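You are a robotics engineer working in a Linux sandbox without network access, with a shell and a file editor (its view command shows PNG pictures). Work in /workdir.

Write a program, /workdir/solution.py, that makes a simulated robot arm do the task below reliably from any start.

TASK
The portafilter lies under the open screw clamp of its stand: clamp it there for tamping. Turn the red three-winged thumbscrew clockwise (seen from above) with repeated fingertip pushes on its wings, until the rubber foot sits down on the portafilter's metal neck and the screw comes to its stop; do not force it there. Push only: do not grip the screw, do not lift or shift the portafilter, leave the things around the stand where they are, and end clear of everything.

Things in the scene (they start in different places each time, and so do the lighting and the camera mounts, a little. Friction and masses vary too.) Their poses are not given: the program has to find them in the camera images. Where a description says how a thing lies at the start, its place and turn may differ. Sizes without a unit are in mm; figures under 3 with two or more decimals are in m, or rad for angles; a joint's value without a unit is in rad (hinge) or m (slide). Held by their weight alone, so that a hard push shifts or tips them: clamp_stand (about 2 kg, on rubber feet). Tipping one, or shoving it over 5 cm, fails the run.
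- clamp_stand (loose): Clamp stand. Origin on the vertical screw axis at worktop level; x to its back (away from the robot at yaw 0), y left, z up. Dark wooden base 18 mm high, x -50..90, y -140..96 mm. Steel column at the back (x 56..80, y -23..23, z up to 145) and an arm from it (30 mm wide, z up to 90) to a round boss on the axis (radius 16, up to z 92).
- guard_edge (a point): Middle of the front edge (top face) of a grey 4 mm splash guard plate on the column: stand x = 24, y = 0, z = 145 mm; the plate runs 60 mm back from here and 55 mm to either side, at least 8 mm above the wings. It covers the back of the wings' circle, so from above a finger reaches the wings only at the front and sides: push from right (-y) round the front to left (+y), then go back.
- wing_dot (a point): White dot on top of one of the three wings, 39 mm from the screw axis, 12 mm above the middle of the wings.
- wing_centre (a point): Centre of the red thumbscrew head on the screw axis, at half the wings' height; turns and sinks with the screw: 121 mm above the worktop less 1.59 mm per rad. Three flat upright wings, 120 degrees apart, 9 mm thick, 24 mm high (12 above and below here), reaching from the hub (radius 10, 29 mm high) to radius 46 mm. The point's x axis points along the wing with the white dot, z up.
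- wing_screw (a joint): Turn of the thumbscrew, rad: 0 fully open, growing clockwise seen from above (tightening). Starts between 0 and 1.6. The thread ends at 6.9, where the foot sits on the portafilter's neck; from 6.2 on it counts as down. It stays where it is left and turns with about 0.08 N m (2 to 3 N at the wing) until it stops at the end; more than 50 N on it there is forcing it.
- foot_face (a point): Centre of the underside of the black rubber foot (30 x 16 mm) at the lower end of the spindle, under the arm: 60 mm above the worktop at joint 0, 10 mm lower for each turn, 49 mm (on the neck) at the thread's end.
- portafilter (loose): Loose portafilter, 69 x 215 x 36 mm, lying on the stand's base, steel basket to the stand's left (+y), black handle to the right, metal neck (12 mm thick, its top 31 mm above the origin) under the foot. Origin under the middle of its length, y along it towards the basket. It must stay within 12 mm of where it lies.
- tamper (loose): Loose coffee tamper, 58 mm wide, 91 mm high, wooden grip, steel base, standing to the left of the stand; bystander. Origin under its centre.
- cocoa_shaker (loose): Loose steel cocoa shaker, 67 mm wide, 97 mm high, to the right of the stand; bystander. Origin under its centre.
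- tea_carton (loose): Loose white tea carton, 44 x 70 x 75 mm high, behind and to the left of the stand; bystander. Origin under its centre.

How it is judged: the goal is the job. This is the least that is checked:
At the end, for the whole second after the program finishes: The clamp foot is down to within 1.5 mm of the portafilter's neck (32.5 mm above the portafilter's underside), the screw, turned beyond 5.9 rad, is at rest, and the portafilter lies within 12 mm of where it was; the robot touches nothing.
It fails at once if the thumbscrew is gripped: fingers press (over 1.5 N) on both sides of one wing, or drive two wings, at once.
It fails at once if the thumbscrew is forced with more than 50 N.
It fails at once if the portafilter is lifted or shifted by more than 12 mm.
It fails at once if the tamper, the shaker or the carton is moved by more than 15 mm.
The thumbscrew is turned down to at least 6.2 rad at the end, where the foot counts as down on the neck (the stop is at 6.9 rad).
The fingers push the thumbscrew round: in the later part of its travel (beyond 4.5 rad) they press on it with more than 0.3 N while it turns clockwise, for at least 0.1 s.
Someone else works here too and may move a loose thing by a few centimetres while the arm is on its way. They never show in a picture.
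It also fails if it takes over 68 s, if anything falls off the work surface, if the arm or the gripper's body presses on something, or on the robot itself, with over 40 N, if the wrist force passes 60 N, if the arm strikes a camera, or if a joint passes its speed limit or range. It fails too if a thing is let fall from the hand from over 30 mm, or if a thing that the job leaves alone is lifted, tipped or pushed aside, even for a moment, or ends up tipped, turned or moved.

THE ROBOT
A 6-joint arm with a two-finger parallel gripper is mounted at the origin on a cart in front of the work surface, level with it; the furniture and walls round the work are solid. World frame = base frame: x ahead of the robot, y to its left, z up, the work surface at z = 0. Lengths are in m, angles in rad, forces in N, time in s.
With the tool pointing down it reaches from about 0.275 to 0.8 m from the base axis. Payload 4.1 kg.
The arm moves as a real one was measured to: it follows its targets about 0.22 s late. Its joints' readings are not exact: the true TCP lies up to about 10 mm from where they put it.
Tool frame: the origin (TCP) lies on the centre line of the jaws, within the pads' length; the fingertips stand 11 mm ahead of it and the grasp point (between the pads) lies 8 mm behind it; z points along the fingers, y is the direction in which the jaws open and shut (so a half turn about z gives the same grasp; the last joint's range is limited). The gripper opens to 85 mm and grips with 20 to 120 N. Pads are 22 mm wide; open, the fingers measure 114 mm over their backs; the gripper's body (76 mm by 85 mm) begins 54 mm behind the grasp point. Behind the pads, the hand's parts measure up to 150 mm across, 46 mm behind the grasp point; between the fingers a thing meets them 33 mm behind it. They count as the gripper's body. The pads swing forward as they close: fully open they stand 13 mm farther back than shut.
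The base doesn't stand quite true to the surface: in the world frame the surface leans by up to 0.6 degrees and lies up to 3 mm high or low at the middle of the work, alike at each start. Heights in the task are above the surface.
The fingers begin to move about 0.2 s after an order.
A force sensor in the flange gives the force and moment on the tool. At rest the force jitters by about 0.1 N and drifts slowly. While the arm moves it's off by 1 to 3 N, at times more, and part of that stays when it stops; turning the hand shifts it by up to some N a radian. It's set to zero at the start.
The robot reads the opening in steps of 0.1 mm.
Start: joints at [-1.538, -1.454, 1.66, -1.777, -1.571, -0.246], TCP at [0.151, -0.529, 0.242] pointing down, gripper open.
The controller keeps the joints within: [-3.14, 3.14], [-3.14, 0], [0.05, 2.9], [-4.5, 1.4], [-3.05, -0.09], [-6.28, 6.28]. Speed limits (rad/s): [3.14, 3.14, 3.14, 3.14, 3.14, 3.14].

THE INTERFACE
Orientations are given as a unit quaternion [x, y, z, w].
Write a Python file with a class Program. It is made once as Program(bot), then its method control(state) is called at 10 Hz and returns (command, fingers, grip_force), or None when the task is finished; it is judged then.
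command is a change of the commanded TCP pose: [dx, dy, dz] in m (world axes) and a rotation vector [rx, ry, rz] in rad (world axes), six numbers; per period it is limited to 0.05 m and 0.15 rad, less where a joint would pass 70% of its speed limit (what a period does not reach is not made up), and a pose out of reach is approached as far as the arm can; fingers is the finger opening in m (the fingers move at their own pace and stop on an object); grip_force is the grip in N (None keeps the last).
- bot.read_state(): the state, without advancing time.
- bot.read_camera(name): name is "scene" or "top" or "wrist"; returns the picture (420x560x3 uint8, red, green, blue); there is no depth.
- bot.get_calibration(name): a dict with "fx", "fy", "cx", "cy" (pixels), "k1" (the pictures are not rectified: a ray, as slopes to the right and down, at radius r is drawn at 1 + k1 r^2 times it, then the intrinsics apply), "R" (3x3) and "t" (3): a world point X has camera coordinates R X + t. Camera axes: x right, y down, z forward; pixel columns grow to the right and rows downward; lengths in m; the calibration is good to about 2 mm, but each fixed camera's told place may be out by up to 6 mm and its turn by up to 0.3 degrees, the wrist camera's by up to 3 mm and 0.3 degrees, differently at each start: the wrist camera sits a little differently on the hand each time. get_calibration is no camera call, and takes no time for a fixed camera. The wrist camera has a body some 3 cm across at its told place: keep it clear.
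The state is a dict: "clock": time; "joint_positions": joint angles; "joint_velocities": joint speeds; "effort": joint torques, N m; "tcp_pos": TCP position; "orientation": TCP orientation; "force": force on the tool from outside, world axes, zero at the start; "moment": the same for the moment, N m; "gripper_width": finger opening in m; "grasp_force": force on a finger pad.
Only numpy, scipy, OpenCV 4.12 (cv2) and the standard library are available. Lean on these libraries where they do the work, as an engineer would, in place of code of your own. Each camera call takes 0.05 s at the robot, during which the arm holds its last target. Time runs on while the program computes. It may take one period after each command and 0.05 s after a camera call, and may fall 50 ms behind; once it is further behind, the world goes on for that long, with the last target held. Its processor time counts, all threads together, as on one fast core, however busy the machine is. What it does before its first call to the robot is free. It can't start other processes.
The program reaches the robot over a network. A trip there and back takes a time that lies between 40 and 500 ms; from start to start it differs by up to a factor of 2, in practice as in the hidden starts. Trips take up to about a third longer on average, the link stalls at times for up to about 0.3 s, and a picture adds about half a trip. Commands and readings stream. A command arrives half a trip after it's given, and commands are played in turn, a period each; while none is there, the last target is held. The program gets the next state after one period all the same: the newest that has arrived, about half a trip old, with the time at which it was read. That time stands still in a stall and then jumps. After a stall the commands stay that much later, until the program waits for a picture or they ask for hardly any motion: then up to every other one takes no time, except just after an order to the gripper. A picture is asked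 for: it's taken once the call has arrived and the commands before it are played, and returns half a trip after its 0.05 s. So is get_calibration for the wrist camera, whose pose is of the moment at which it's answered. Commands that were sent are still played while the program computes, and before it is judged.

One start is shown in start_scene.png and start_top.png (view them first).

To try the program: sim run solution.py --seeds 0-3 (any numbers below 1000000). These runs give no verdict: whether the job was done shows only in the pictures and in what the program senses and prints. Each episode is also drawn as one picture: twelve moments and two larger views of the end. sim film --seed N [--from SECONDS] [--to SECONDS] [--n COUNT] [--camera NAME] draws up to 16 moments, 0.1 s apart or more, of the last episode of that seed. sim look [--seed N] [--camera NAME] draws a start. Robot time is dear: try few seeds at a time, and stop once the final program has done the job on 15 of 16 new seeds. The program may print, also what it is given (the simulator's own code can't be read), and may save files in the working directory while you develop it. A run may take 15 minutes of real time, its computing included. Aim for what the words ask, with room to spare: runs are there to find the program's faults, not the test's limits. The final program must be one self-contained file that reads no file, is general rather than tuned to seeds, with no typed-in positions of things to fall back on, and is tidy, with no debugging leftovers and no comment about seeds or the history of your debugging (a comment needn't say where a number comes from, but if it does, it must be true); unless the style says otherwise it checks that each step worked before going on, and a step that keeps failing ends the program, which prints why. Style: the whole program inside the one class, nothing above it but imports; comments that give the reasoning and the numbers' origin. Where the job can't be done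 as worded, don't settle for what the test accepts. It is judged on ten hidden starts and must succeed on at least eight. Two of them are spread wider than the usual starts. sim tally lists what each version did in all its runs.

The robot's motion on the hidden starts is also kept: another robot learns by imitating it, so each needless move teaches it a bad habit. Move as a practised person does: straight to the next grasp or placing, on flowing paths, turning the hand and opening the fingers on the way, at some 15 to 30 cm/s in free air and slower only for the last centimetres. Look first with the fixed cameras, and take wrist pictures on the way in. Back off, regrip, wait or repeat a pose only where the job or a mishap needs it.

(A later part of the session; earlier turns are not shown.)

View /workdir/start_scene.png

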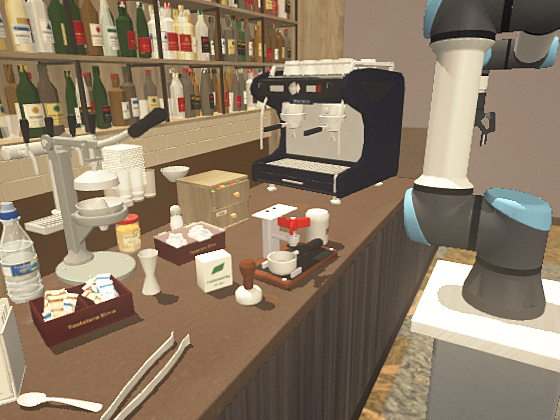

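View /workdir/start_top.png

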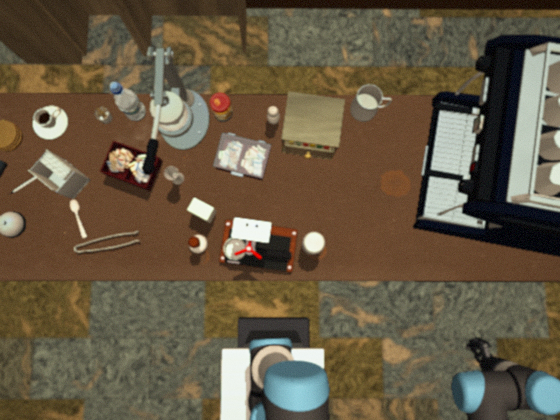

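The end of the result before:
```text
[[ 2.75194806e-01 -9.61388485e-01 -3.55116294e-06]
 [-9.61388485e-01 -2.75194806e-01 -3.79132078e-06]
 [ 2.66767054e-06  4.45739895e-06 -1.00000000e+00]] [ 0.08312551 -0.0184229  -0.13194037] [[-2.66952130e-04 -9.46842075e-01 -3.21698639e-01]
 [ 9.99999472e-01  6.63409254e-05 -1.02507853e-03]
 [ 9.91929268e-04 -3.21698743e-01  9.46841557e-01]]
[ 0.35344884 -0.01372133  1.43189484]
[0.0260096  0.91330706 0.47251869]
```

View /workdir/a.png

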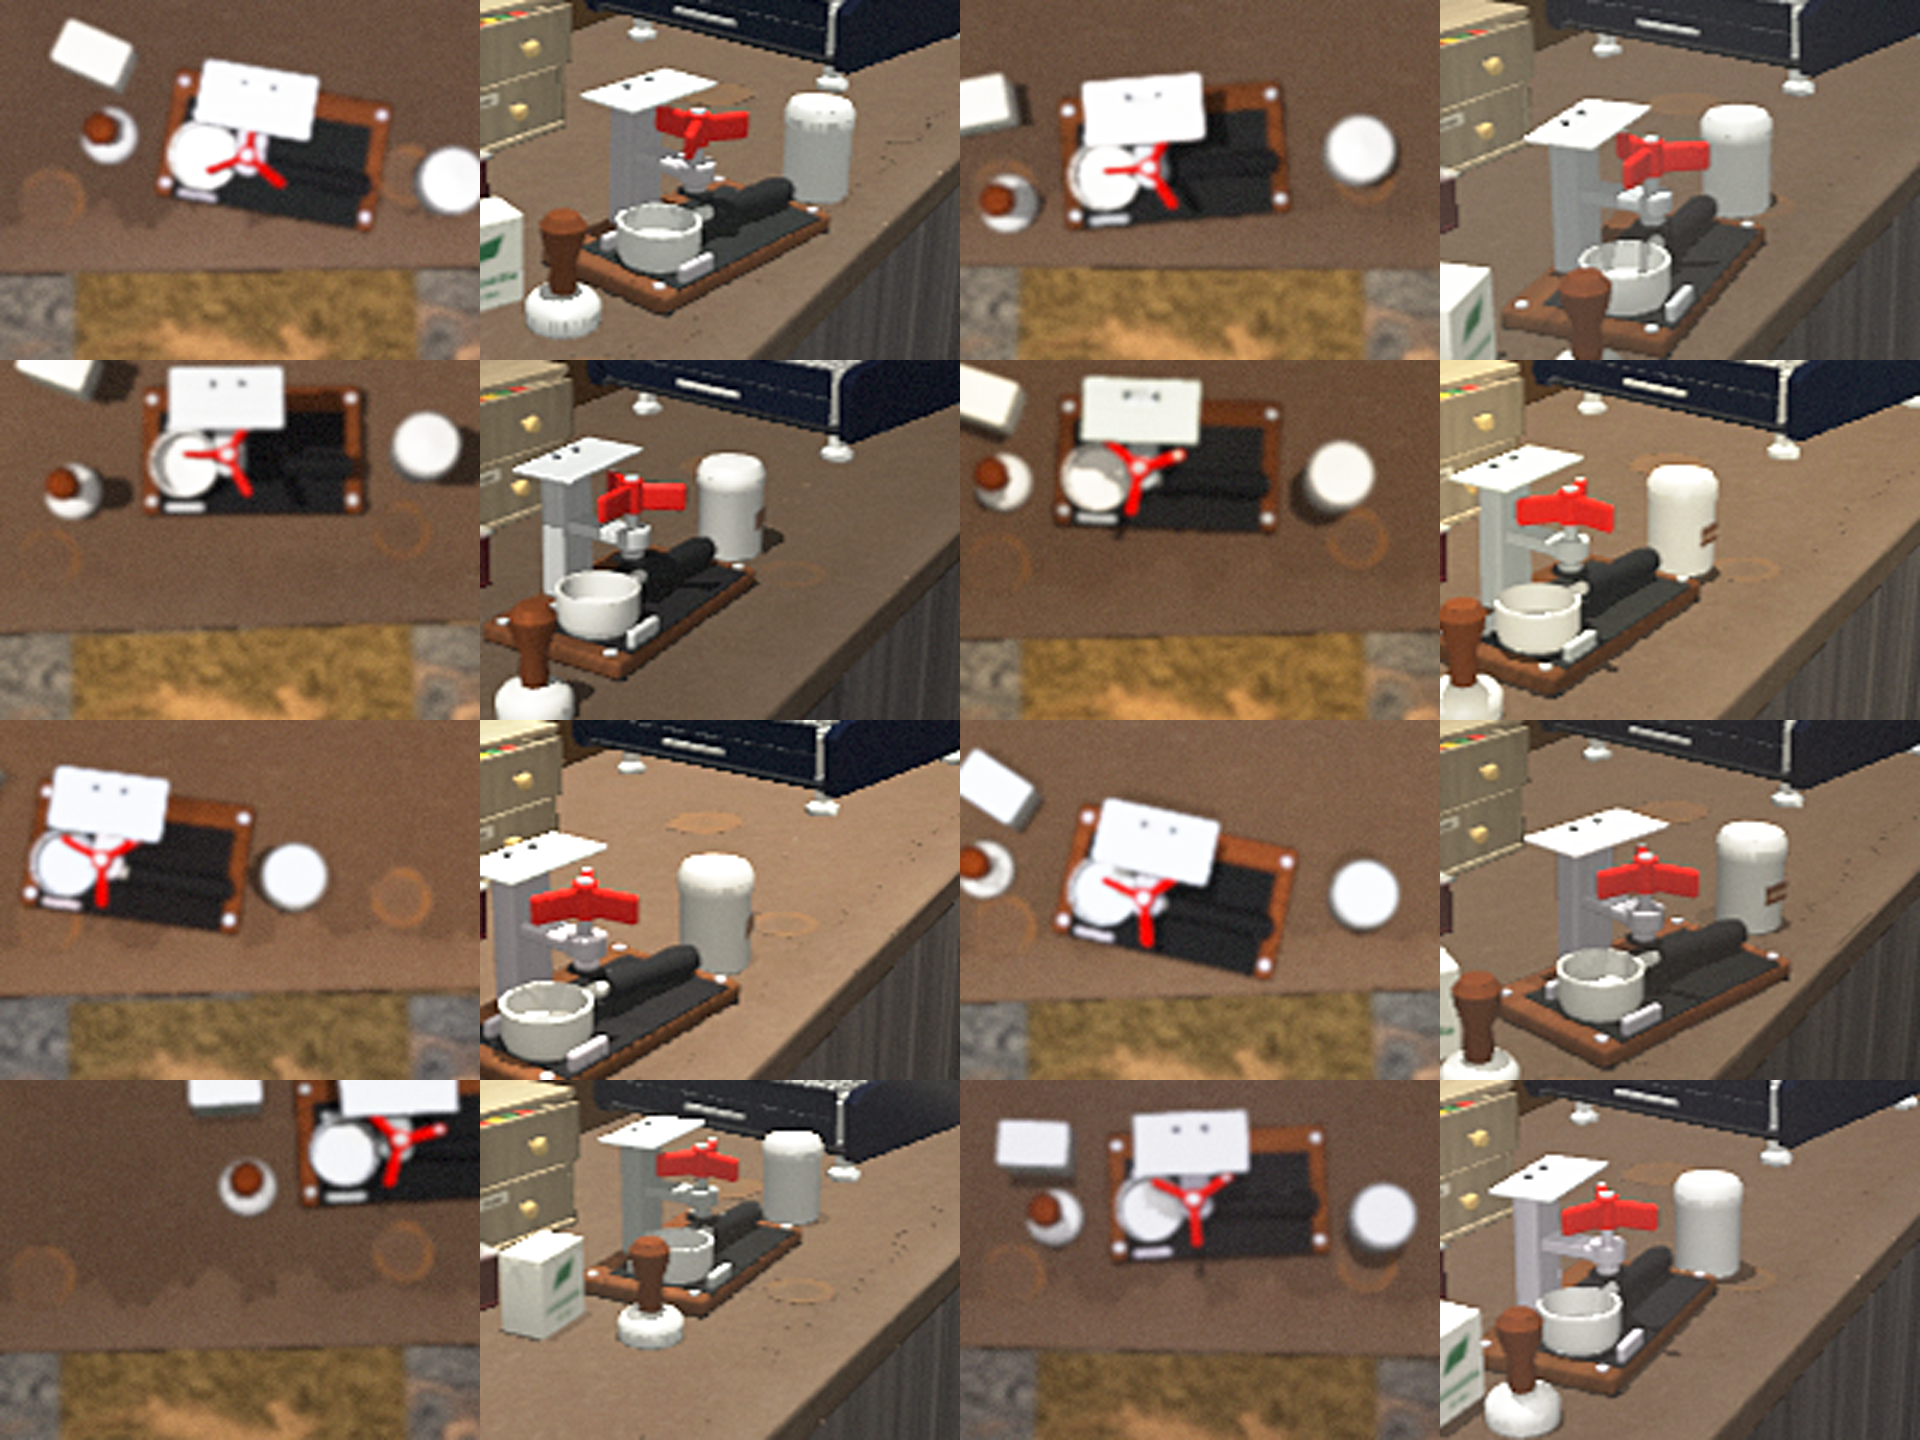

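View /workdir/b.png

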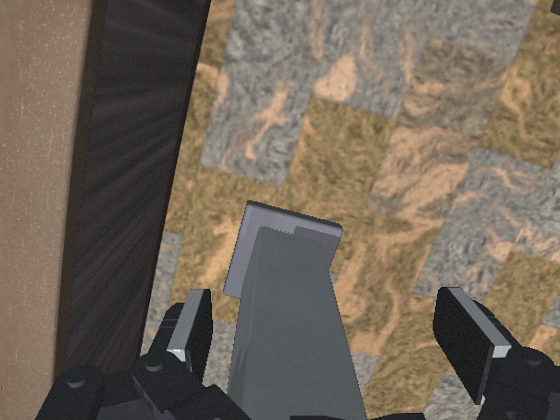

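```bash
cd /workdir; cat > probe.py <<'E'
import numpy as np, cv2, pickle, time
from scipy.spatial.transform import Rotation as Ro
def proj(c,X):
    p=np.atleast_2d(X)@c['R'].T+c['t']; s=p[:,:2]/p[:,2:]; s=s*(1+c['k1']*(s**2).sum(1,keepdims=True))
    return s*[c['fx'],c['fy']]+[c['cx'],c['cy']]
def find(im,c):
    xs=np.arange(.25,.75,.002);ys=np.arange(-.3,.3,.002);X,Y=np.meshgrid(xs,ys,indexing='ij')
    uv=proj(c,np.c_[X.ravel(),Y.ravel(),np.full(X.size,.13)]).reshape(*X.shape,2).astype('f')
    f=im.astype('f');red=np.clip((f[...,0]-2*np.maximum(f[...,1],f[...,2]))/80,0,1)
    r=cv2.remap(red,uv[...,0],uv[...,1],1);best=(0,)
    g=np.arange(-28,29)*.002;A,B=np.meshgrid(g,g,indexing='ij')
    for a in np.radians(np.arange(0,120,8)):
        T=np.zeros_like(A,'f')
        for k in range(3):
            b=a+k*2.0944;u=A*np.cos(b)-B*np.sin(b);v=A*np.sin(b)+B*np.cos(b);T[(u>.004)&(u<.046)&(abs(v)<.005)]=1
        m=cv2.matchTemplate(r,T-T.mean()*1.5,cv2.TM_CCORR)/T.sum();i,j=np.unravel_index(m.argmax(),m.shape)
        if m[i,j]>best[0]:best=(m[i,j],xs[i+28],ys[j+28],a)
    return best
class Program:
    def __init__(s,bot):
        s.bot=bot;s.log=[];s.pics=[];s.g=s.run();s.w=.085
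    def control(s,st):
        s.st=st
        c=next(s.g,None)
        if c is None:
            pickle.dump((s.log,s.pics,s.c0),open('d/probe_%d.pk'%time.time_ns(),'wb'));return None
        s.log.append((st,s.p.copy()))
        return c,s.w,None
    def move(s,p,R,T):
        p0,R0=s.p,s.R;rv=(R*R0.inv()).as_rotvec();n=int(T*10);last=0
        for i in range(1,n+1):
            u=(1-np.cos(np.pi*i/n))/2;d=(p-p0)*(u-last);s.p=s.p+d
            yield np.r_[d,rv*(u-last)];last=u
        s.R=R
    def snap(s,n='wrist'):
        a=s.bot.read_state();im=s.bot.read_camera(n);b=s.bot.read_state();c=s.bot.get_calibration(n);s.pics.append((n,im,c,b,s.bot.read_state()))
        print(n,a['clock'],b['clock'],s.pics[-1][-1]['clock'],s.p-b['tcp_pos'],b['force'],b['gripper_width'])
        return im,c
    def hold(s,n):
        for i in range(n): yield np.zeros(6)
    def run(s):
        s.p=s.st['tcp_pos'].copy();s.R=Ro.from_quat(s.st['orientation'])
        s.snap();s.c0=0;s.snap('scene')
        b=find(*s.snap('top'));print(b);o=np.array([b[1],b[2],0])
        R=Ro.from_matrix([[-1,0,0],[0,1,0],[0,0,-1]]);s.w=0
        yield from s.move(o+[0.0,-.06,.22],R,3.2)
        s.snap();yield from s.hold(3);s.snap()
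        for p in([.03,-.06,.22],[-.015,-.035,.19],[-.015,-.035,.165],[-.015,.035,.165]):
            yield from s.move(o+p,R,.8);yield from s.hold(4);s.snap()
        s.snap('scene')
E
sim run probe.py --seeds 0-2
cat > v2.py <<'E'
import pickle,glob,cv2,numpy as np
rows=[]
for f in sorted(glob.glob('d/probe*')):
    log,pics,_=pickle.load(open(f,'rb'))
    rows.append(np.hstack([pics[i][1][:,:,::-1] for i in(3,5,6,8)]))
cv2.imwrite('a.png',np.vstack(rows))
cv2.imwrite('b.png',cv2.resize(pics[7][1][:,:,::-1],None,fx=3,fy=3,interpolation=cv2.INTER_CUBIC))
for st,p in log: print(round(st['clock'],3),(p*1e3).round(1),(st['tcp_pos']*1e3).round(1),st['force'].round(1),round(st['gripper_width'],4))
E
python3 v2.py
```

View /workdir/a.png

View /workdir/b.png

```text
seed 0: ran (11.71 s)
  peaks (forces smoothed over 0.04 s; joint_speed as a share of its limit): {'wrist_N': 0.48, 'joint_speed': 0.52}
  printed:
    wrist 0.0 0.1167 0.1917 [0. 0. 0.] [ 0.14184757  0.00969036 -0.01464977] 0.08542799999999999
    scene 0.1917 0.3417 0.3417 [0. 0. 0.] [-0.07305927  0.02342872  0.1257366 ] 0.08542799999999999
    top 0.3417 0.5 0.5 [-2.37401281e-07  7.25820607e-06 -7.00408252e-06] [ 0.00926577 -0.07504507  0.02035343] 0.08542799999999999
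    (np.float32(0.42693415), np.float64(0.4600000000000002), np.float64(0.08000000000000035), np.float64(0.4188790204786391))
    wrist 3.7 3.8583 3.925 [ 0.00248886  0.0046393  -0.00020261] [  5.68267359 -12.32150169  -0.34014505] 0.0
    wrist 4.225 4.3833 4.45 [ 2.56392019e-05  5.09136429e-05 -3.83518906e-06] [  5.58248546 -12.17257249  -0.83727986] 0.0
    wrist 5.65 5.8083 5.8833 [ 1.02825306e-04  5.43638942e-06 -1.59217514e-06] [  5.41519724 -11.85681075  -0.81002185] 0.0
    wrist 7.0833 7.2333 7.3167 [-1.69473236e-04  9.70568714e-05 -1.24743433e-04] [  6.06845494 -11.62210387  -0.35227614] 0.0
    wrist 8.5167 8.675 8.7417 [ 4.48557901e-06  3.62198217e-06 -8.97041235e-05] [ 5.58177831e+00 -1.21937434e+01  1.45031139e-03] 0.0
    wrist 9.9417 10.15 10.2167 [-4.43096492e-06  1.85913761e-04 -4.02575110e-06] [  5.7667003  -12.37086276  -0.15050484] 0.0
    scene 10.2167 10.375 10.375 [ 1.29645443e-06  2.72531232e-05 -5.54945225e-06] [  5.86910163 -12.68925994   0.05241413] 0.0
seed 1: ran (11.64 s)
  peaks (forces smoothed over 0.04 s; joint_speed as a share of its limit): {'wrist_N': 0.44, 'joint_speed': 0.53}
  printed:
    wrist 0.0 0.1167 0.1833 [ 1.34465339e-07 -4.11108624e-06  5.80408985e-06] [ 0.19399559 -0.00200437 -0.05476416] 0.08542799999999999
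    scene 0.1833 0.3417 0.3417 [0. 0. 0.] [ 0.14188858 -0.11312528  0.18672676] 0.08542799999999999
    top 0.3417 0.4917 0.4917 [ 1.34048014e-07 -4.09832711e-06 -5.20088104e-06] [-0.01347853 -0.19418782 -0.16683797] 0.08542799999999999
    (np.float32(0.5678301), np.float64(0.5200000000000002), np.float64(0.08800000000000036), np.float64(1.2566370614359172))
    wrist 3.6917 3.85 3.9167 [ 0.00299855  0.0047     -0.00025536] [-8.13910242  3.11505916 -0.4261343 ] 0.0
    wrist 4.2167 4.375 4.4417 [ 2.81347208e-05  4.18223572e-05 -4.37530706e-06] [-8.88355028  2.82336121 -0.21618044] 0.0
    wrist 5.6417 5.8 5.875 [ 1.06218592e-04 -1.08387999e-06  9.42308301e-06] [-9.20091242  2.65802235  0.47807782] 0.0
    wrist 7.075 7.2417 7.3083 [-1.39660443e-04  7.11984266e-05 -9.42927952e-05] [-7.9581273   2.24058394  0.17254025] 0.0
    wrist 8.5083 8.6667 8.7333 [ 1.69273527e-06 -5.59014830e-06 -8.18810395e-05] [-8.9540982   2.92733003  0.82651428] 0.0
    wrist 9.9333 10.0917 10.1583 [4.56353151e-07 2.41040895e-04 1.00674038e-05] [-8.44290358  2.20171029 -0.08652908] 0.0
    scene 10.1583 10.3083 10.3083 [4.53642489e-06 2.99928453e-05 4.44432703e-06] [-8.52290512  2.08005343 -0.08006362] 0.0
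seed 2: ran (11.97 s)
  peaks (forces smoothed over 0.04 s; joint_speed as a share of its limit): {'wrist_N': 0.43, 'joint_speed': 0.51}
  printed:
    wrist 0.0 0.1333 0.2167 [-1.34515143e-07  4.11109902e-06 -5.80405207e-06] [-0.00524661 -0.04775371 -0.10579392] 0.08542799999999999
    scene 0.2167 0.3917 0.3917 [ 3.06328704e-06  5.82457943e-06 -5.80405939e-06] [0.09587372 0.05224299 0.12353049] 0.08542799999999999
    top 0.3917 0.5667 0.5667 [ 6.21040408e-06  5.92751528e-06 -5.80405207e-06] [ 0.00195914 -0.20258943  0.00285959] 0.08542799999999999
    (np.float32(0.4327585), np.float64(0.5340000000000003), np.float64(0.042000000000000315), np.float64(0.5585053606381855))
    wrist 3.7667 3.95 4.0333 [ 0.00293143  0.00403556 -0.00021253] [-2.78605408 -0.74483786  0.41119183] 0.0
    wrist 4.3333 4.5083 4.5917 [2.80943452e-05 3.18720953e-05 2.45851097e-06] [-2.85323885 -0.99981041  0.75680825] 0.0
    wrist 5.7917 5.975 6.0667 [1.06153035e-04 8.83160346e-06 5.89382114e-06] [-3.80377031 -0.92741471  0.59671346] 0.0
    wrist 7.2667 7.4417 7.525 [-1.40378094e-04  8.40693629e-05 -1.09557921e-04] [-3.29507402 -0.76511184  0.38466552] 0.0
    wrist 8.725 8.9083 8.9917 [ 4.75042258e-06  3.91554290e-06 -8.55798117e-05] [-2.93638918 -1.28635637  0.20910514] 0.0
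    wrist 10.1917 10.375 10.45 [ 5.29547604e-06  2.16339384e-04 -7.47014733e-07] [-3.22529834 -1.53544627 -0.38841718] 0.0
    scene 10.45 10.625 10.625 [8.71703729e-06 2.60855616e-05 2.15922392e-06] [-2.99580435 -1.61103545 -0.35595068] 0.0
seed 0 drawn, picture: /workdir/pics/film_11_0.png
seed 1 drawn, picture: /workdir/pics/film_11_1.png
seed 2 drawn, picture: /workdir/pics/film_11_2.png
3 run
0.0 [ 152.3 -527.4  242.3] [ 151.4 -528.7  242.3] [0. 0. 0.] 0.0854
0.592 [ 154.9 -523.4  242.1] [ 151.4 -528.7  242.3] [-0.1 -0.  -0. ] 0.0854
0.692 [ 159.3 -516.8  241.8] [ 151.5 -528.6  242.3] [-0.1  0.  -0.3] 0.0854
0.792 [ 165.4 -507.6  241.5] [ 152.1 -527.7  242.2] [-0.5  0.2 -0.3] 0.082
0.892 [ 173.1 -495.9  241. ] [ 153.8 -525.   242.1] [-0.4 -0.2 -0.1] 0.0686
0.992 [ 182.4 -481.8  240.4] [ 156.8 -520.5  242. ] [-0.2 -0.4  0.3] 0.0541
1.092 [ 193.2 -465.6  239.8] [ 161.4 -513.6  241.7] [-1.5 -0.1  0.2] 0.0388
1.192 [ 205.4 -447.2  239. ] [ 167.7 -504.3  241.4] [-1.3 -0.5 -0.5] 0.0229
1.292 [ 218.8 -427.   238.2] [ 175.7 -492.5  240.9] [-1.1 -0.8  1.7] 0.0071
1.392 [ 233.3 -405.   237.4] [ 185.2 -478.4  240.4] [ 0.1 -0.2 -0.1] 0.0
1.492 [ 248.8 -381.6  236.4] [ 196.2 -462.1  239.8] [-1.6 -0.5  0.6] 0.0
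1.592 [ 265.1 -356.9  235.4] [ 208.6 -443.7  239.1] [-2.8  1.2 -1.6] 0.0
1.692 [ 282.2 -331.2  234.4] [ 222.2 -423.5  238.4] [-2.4 -1.6 -0.1] 0.0
1.792 [ 299.7 -304.7  233.3] [ 236.9 -401.7  237.5] [-4.5  0.5  0.8] 0.0
1.892 [ 317.6 -277.7  232.2] [ 252.6 -378.4  236.6] [-3.4 -1.5  1.8] 0.0
1.992 [ 335.7 -250.4  231.2] [ 269.1 -353.8  235.5] [-3.7 -0.9  0. ] 0.0
2.092 [ 353.7 -223.1  230.1] [ 286.3 -328.4  234.5] [-2.4 -1.  -0.7] 0.0
2.192 [ 371.6 -196.1  229. ] [ 303.8 -302.1  233.4] [-1.9  1.4 -1.4] 0.0
2.292 [ 389.2 -169.6  227.9] [ 321.6 -275.4  232.2] [-2.4 -0.   1.3] 0.0
2.392 [ 406.2 -143.8  226.9] [ 339.6 -248.5  231.2] [-3.7 -0.1  1.7] 0.0
2.492 [ 422.6 -119.1  225.9] [ 357.4 -221.6  230. ] [-4.7  0.5 -0.2] 0.0
2.592 [438.1 -95.7 225. ] [ 375.  -194.9  228.9] [-5.7  1.4 -0. ] 0.0
2.692 [452.6 -73.8 224.1] [ 392.2 -168.8  227.9] [-6.1 -1.1  1.4] 0.0
2.792 [466.  -53.5 223.3] [ 408.9 -143.4  227. ] [-7.1  0.3  2.1] 0.0
2.892 [478.2 -35.2 222.5] [ 424.9 -119.1  226. ] [-8.   1.5  0.5] 0.0
2.992 [488.9 -18.9 221.9] [440.  -95.9 225.1] [-8.6  0.3 -0.4] 0.0
3.092 [498.2  -4.9 221.3] [454.1 -74.3 224.3] [-8.1  1.2 -2.4] 0.0
3.192 [506.    6.8 220.8] [467.1 -54.2 223.5] [-6.9  0.9 -1.6] 0.0
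3.292 [512.1  16.  220.5] [478.8 -36.1 222.8] [-7.3  2.6 -1. ] 0.0
3.392 [516.5  22.7 220.2] [489.2 -20.  222.1] [-7.6  0.8 -0. ] 0.0
3.492 [519.1  26.7 220.1] [498.1  -6.2 221.5] [-8.2  1.5 -1.7] 0.0
3.592 [520.  28. 220.] [505.5   5.3 221. ] [-8.3  2.4 -1.7] 0.0
3.692 [520.  28. 220.] [511.3  14.3 220.6] [-9.2  2.  -1.2] 0.0
4.017 [520.  28. 220.] [519.2  26.8 220. ] [-9.1  2.7 -0. ] 0.0
4.117 [520.  28. 220.] [519.7  27.5 220. ] [-8.5  2.8 -0.1] 0.0
4.217 [521.1  28.  220. ] [519.9  27.8 220. ] [-8.8  2.4 -0.3] 0.0
4.542 [524.4  28.  220. ] [520.  28. 220.] [-9.2  2.6 -0.5] 0.0
4.642 [529.3  28.  220. ] [520.1  28.  220. ] [-9.   2.5 -0.1] 0.0
4.742 [535.  28. 220.] [520.9  28.  220. ] [-8.7  2.8 -0.2] 0.0
4.842 [540.7  28.  220. ] [523.  28. 220.] [-8.6  2.9  0.6] 0.0
4.942 [545.6  28.  220. ] [526.5  28.  220. ] [-8.7  2.5  0.4] 0.0
5.042 [548.9  28.  220. ] [531.2  28.  220.1] [-9.4  3.3  0.6] 0.0
5.142 [550.  28. 220.] [536.3  28.  220.1] [-8.1  2.9  1. ] 0.0
5.242 [550.  28. 220.] [541.2  28.  220. ] [-8.7  3.9 -0.4] 0.0
5.342 [550.  28. 220.] [545.1  28.  220. ] [-9.1  2.6  0.3] 0.0
5.442 [550.  28. 220.] [547.7  28.  220. ] [-8.7  2.4  0.5] 0.0
5.542 [550.  28. 220.] [549.  28. 220.] [-8.3  2.8  0.6] 0.0
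5.642 [548.3  29.  218.9] [549.6  28.  220. ] [-9.   2.8  0.1] 0.0
5.975 [543.4  31.7 215.6] [550.  28. 220.] [-9.5  2.7  0.4] 0.0
6.075 [536.1  35.7 210.7] [549.8  28.1 219.9] [-9.   2.4  0.9] 0.0
6.175 [527.5  40.5 205. ] [548.6  28.7 219. ] [-9.1  2.5  0.5] 0.0
6.275 [518.9  45.3 199.3] [545.6  30.5 217. ] [-8.4  2.6  0.7] 0.0
6.375 [511.6  49.3 194.4] [540.3  33.4 213.5] [-8.8  2.9  0.1] 0.0
6.475 [506.7  52.  191.1] [533.4  37.3 208.9] [-6.7  2.1 -0.7] 0.0
6.575 [505.  53. 190.] [525.6  41.7 203.7] [-8.7  3.4  0.8] 0.0
6.675 [505.  53. 190.] [518.2  45.8 198.8] [-8.9  2.1  0.5] 0.0
6.775 [505.  53. 190.] [512.2  49.1 194.8] [-8.8  3.1 -0.1] 0.0
6.875 [505.  53. 190.] [508.4  51.2 192.3] [-7.7  3.   0.2] 0.0
6.975 [505.  53. 190.] [506.5  52.2 191.1] [-8.   3.2  0.7] 0.0
7.075 [505.  53. 189.] [505.6  52.7 190.4] [-7.7  2.4  0.7] 0.0
7.408 [505.   53.  186.3] [505.  53. 190.] [-8.1  2.1  0.7] 0.0
7.508 [505.   53.  182.3] [505.   53.  189.9] [-8.4  2.1  0.8] 0.0
7.608 [505.   53.  177.5] [505.   53.  189.4] [-8.3  2.6  0.4] 0.0
7.708 [505.   53.  172.7] [505.   53.  187.7] [-7.8  2.7  1. ] 0.0
7.808 [505.   53.  168.7] [505.   53.  184.9] [-8.3  3.1  1.6] 0.0
7.908 [505.  53. 166.] [505.  53. 181.] [-8.6  2.4  1. ] 0.0
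8.008 [505.  53. 165.] [505.   53.  176.8] [-8.5  3.1  1.2] 0.0
8.108 [505.  53. 165.] [505.   53.  172.6] [-8.3  3.   1. ] 0.0
8.208 [505.  53. 165.] [505.   53.  169.2] [-8.3  3.7 -0.1] 0.0
8.308 [505.  53. 165.] [505.  53. 167.] [-8.9  2.9  0.9] 0.0
8.408 [505.  53. 165.] [505.   53.  165.8] [-8.4  2.8  0.8] 0.0
8.508 [505.   55.7 165. ] [505.   53.  165.3] [-8.6  2.6  0.8] 0.0
8.833 [505.   63.3 165. ] [505.  53. 165.] [-8.9  2.9  1. ] 0.0
8.933 [505.   74.6 165. ] [505.   53.3 165. ] [-9.1  2.6  0.3] 0.0
9.033 [505.  88. 165.] [505.   55.1 165. ] [-8.4  1.8 -0.1] 0.0
9.133 [505.  101.4 165. ] [505.   59.7 165. ] [-8.7  1.8  0.9] 0.0
9.233 [505.  112.7 165. ] [505.1  67.5 165. ] [-7.7  2.2  0.6] 0.0
9.333 [505.  120.3 165. ] [505.2  78.1 165. ] [-8.6  1.9  0.6] 0.0
9.433 [505. 123. 165.] [505.2  90.  165. ] [-8.4  2.4  0.7] 0.0
9.533 [505. 123. 165.] [505.2 101.7 165. ] [-9.4  3.1 -0.1] 0.0
9.633 [505. 123. 165.] [505.2 111.2 165. ] [-9.2  2.4  0.3] 0.0
9.733 [505. 123. 165.] [505.1 117.4 165. ] [-8.2  2.9  0.8] 0.0
9.833 [505. 123. 165.] [505.  120.6 165. ] [-8.6  2.3  0.4] 0.0
```

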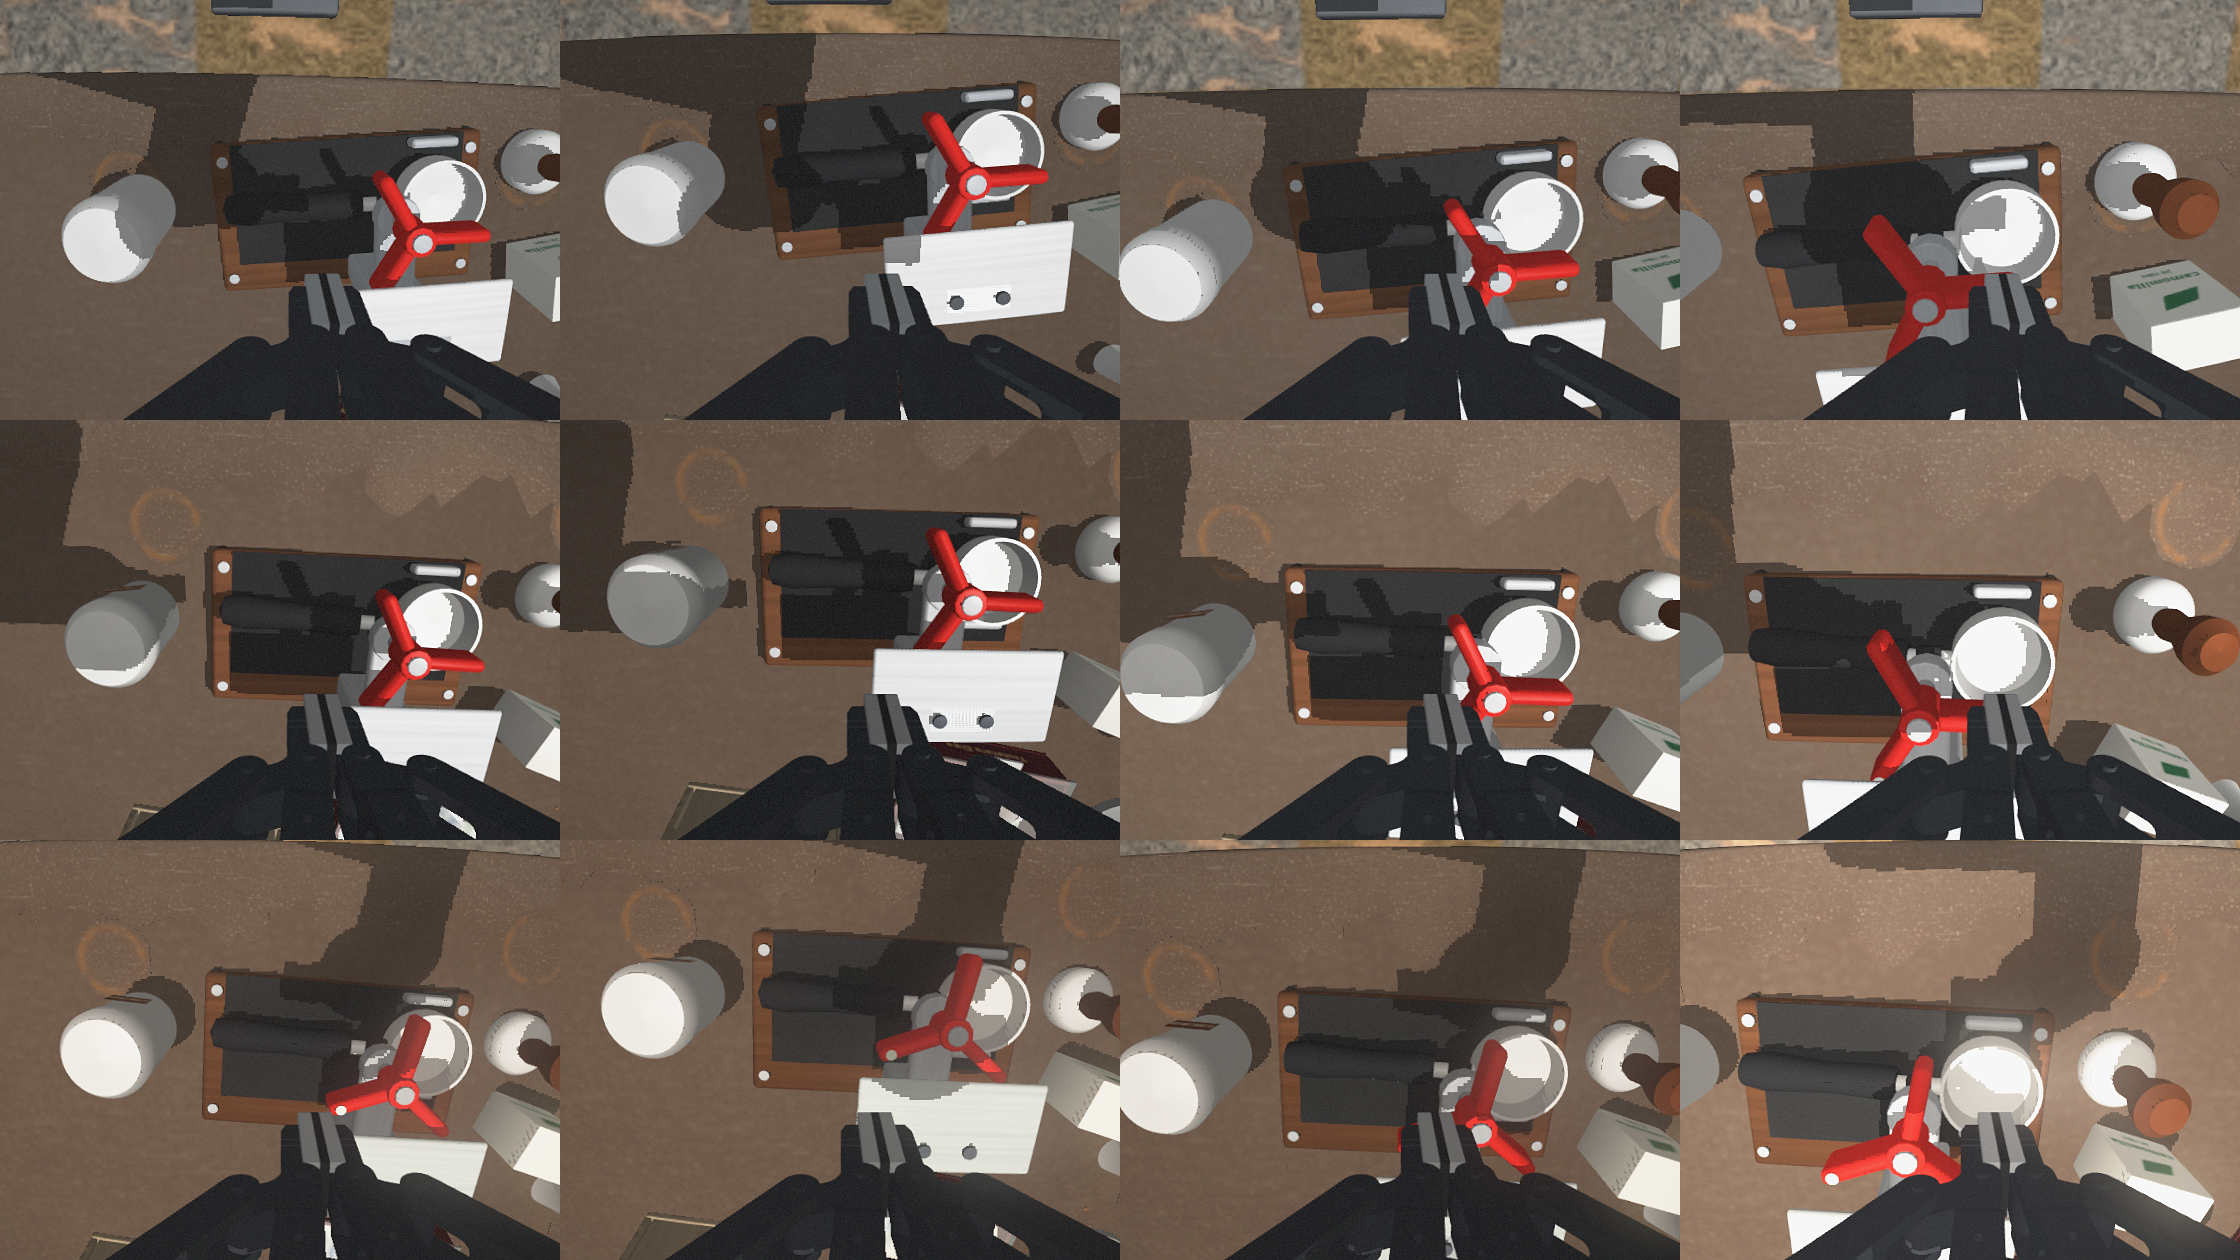

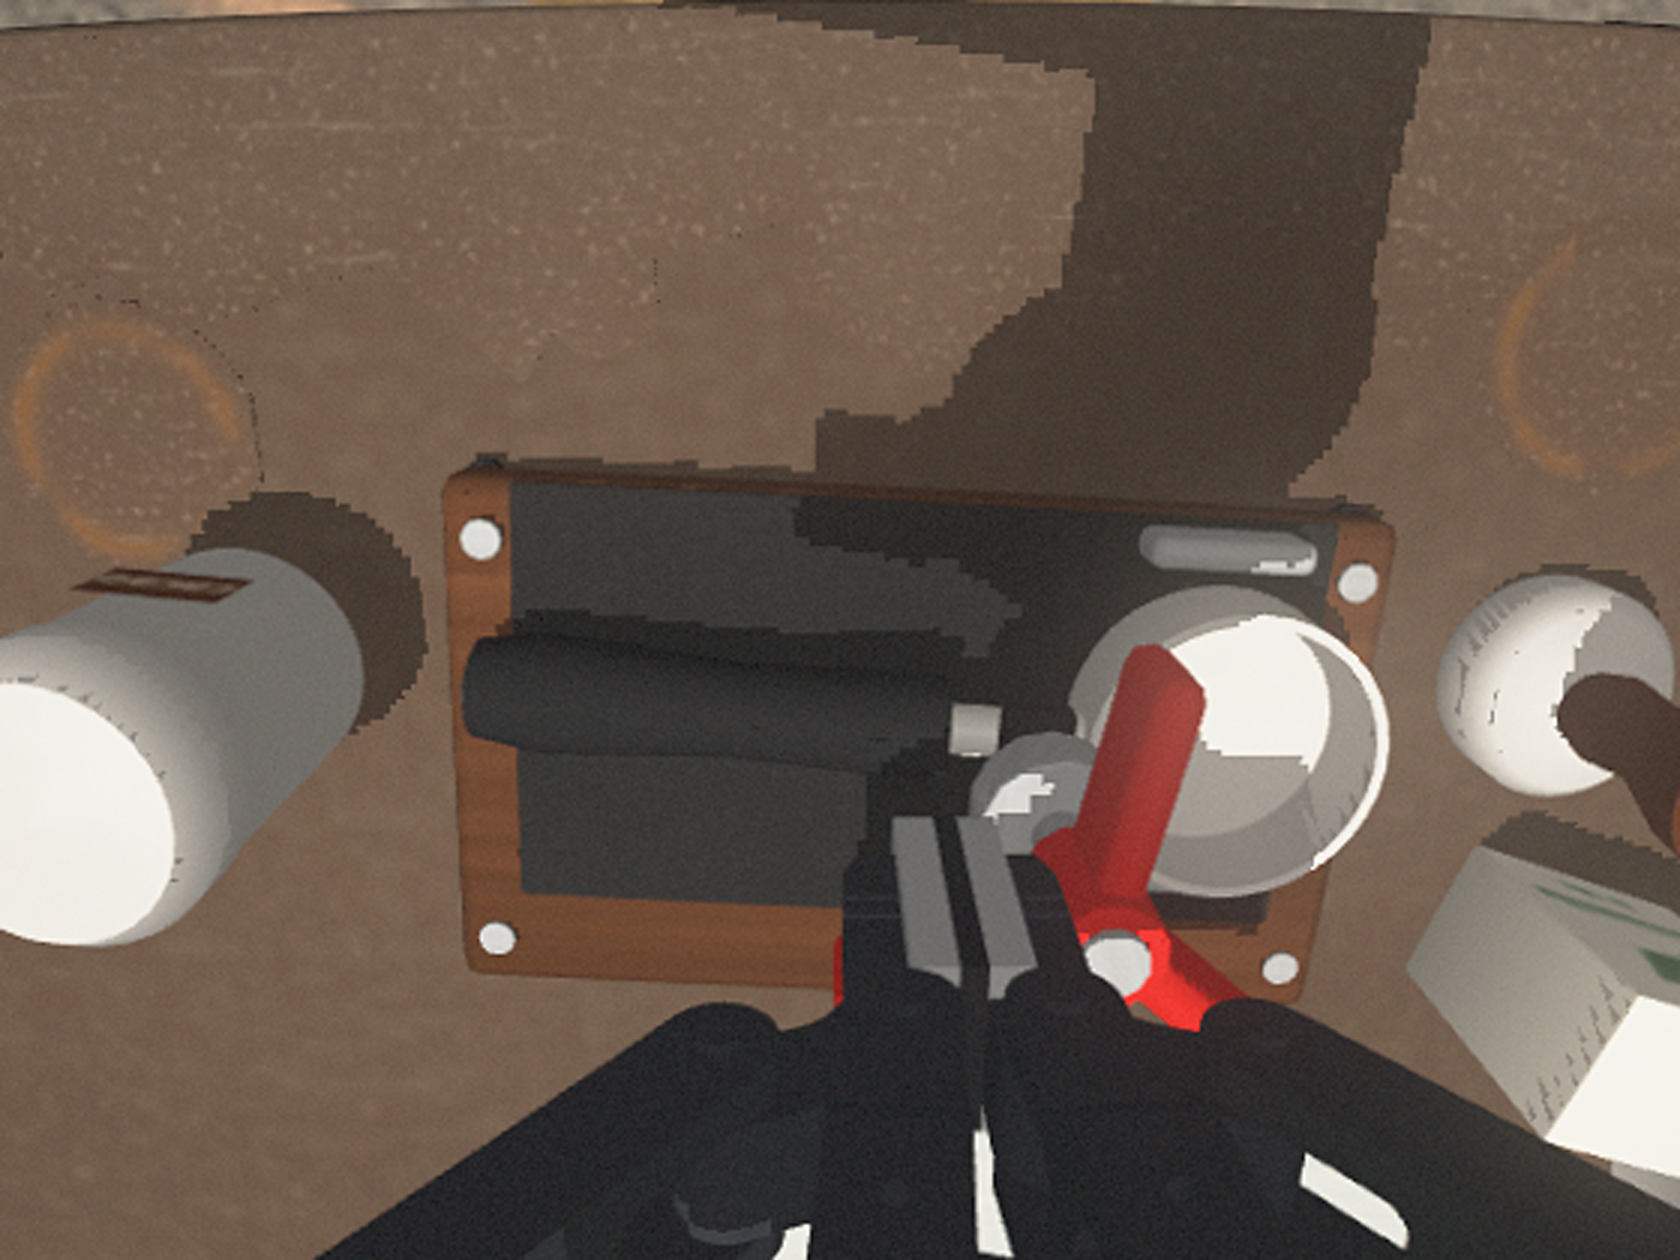

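```bash
cd /workdir; cat > v3.py <<'E'
import pickle,glob,cv2,numpy as np
from scipy.spatial.transform import Rotation as Ro
from scipy.optimize import least_squares
from probe import proj,find
np.set_printoptions(precision=1,suppress=True)
rows=[]
for f in sorted(glob.glob('d/probe*')):
    log,pics,_=pickle.load(open(f,'rb'))
    b=find(*pics[2][1:3]);o=np.array([b[1],b[2],0])
    views=[]
    for n,im,c,s,_ in pics[4:9]:
        g=im[...,2]
        th=cv2.morphologyEx(cv2.GaussianBlur(g,(0,0),.7),cv2.MORPH_TOPHAT,np.ones((21,21),'u1'))
        k,l,st,ce=cv2.connectedComponentsWithStats((th>40).astype('u1'))
        ce=np.array([ce[i] for i in range(1,k) if 50<st[i,4]<260 and abs(st[i,2]-st[i,3])<4 and st[i,4]>.65*st[i,2]*st[i,3]])
        views.append((c,ce))
    # yaw by search
    S=np.array([[-38,-128,20],[-38,84,20],[78,-128,20],[78,84,20]])*1e-3
    def W(y):return Ro.from_euler('z',y).apply(S)+o
    y=min(np.arange(-.4,.4,.01),key=lambda y:sum(np.minimum(np.linalg.norm(proj(c,W(y))[:,None]-ce,axis=2).min(1),30).sum() for c,ce in views))
    P=[]
    for X in W(y):
        ob=[]
        for c,ce in views:
            d=np.linalg.norm(proj(c,X)-ce,axis=1)
            if d.min()<25:ob.append((c,ce[d.argmin()]))
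        if len(ob)<2: P.append(X*np.nan);continue
        r=least_squares(lambda X:np.concatenate([proj(c,X)[0]-u for c,u in ob]),X);P.append(r.x);print(len(ob),Ro.from_euler('z',-y).apply(r.x-o)*1e3,abs(r.fun).max().round(2))
    P=np.array(P);print(np.linalg.norm(P[:,None]-P,axis=2)*1e3)
    # rectified view on base plane and guard plane
    n,im,c,s,_=pics[5];r=[]
    for z in(np.nanmean(P[:,2])-.002,np.nanmean(P[:,2])+.125):
        X,Y=np.meshgrid(np.arange(-70,110,.33),np.arange(-160,120,.33),indexing='ij')
        uv=proj(c,Ro.from_euler('z',y).apply(np.c_[X.ravel(),Y.ravel(),0*X.ravel()]*1e-3)+o+[0,0,z]).reshape(*X.shape,2).astype('f')
        r.append(cv2.remap(im[:,:,::-1],uv[...,0],uv[...,1],cv2.INTER_CUBIC))
    f=im.astype('f');R,G,B=cv2.split(f)
    red=np.clip((R-G-2*np.maximum(G-B,0))/(R+15),0,1)
    r.append(cv2.resize(cv2.applyColorMap((red*255).astype('u1'),cv2.COLORMAP_JET),(728,r[0].shape[0])))
    rows.append(np.hstack(r))
cv2.imwrite('a.png',np.vstack(rows))
E
python3 v3.py
```

View /workdir/a.png

```text
5 [ -32.2 -129.7   22.4] 0.67
5 [-25.8  88.2  17.5] 0.8
5 [  79.  -132.5   25.4] 0.81
3 [86.7 85.2 19.8] 1.05
[[  0.  218.  111.3 245.6]
 [218.    0.  244.4 112.6]
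 [111.3 244.4   0.  217.9]
 [245.6 112.6 217.9   0. ]]
5 [ -31.3 -130.9   21.6] 0.37
5 [-26.6  86.3  19.3] 0.55
5 [  80.  -133.1   24. ] 0.33
2 [85.6 84.5 20.4] 0.12
[[  0.  217.3 111.3 245.1]
 [217.3   0.  244.  112.2]
 [111.3 244.    0.  217.7]
 [245.1 112.2 217.7   0. ]]
5 [ -25.6 -137.6   22.5] 0.58
2 [-19.2  76.9  24.4] 0.07
5 [  85.7 -141.2   25. ] 0.58
2 [90.2 73.8 27.3] 0.02
[[  0.  214.6 111.3 241.1]
 [214.6   0.  242.  109.5]
 [111.3 242.    0.  215.1]
 [241.1 109.5 215.1   0. ]]
```

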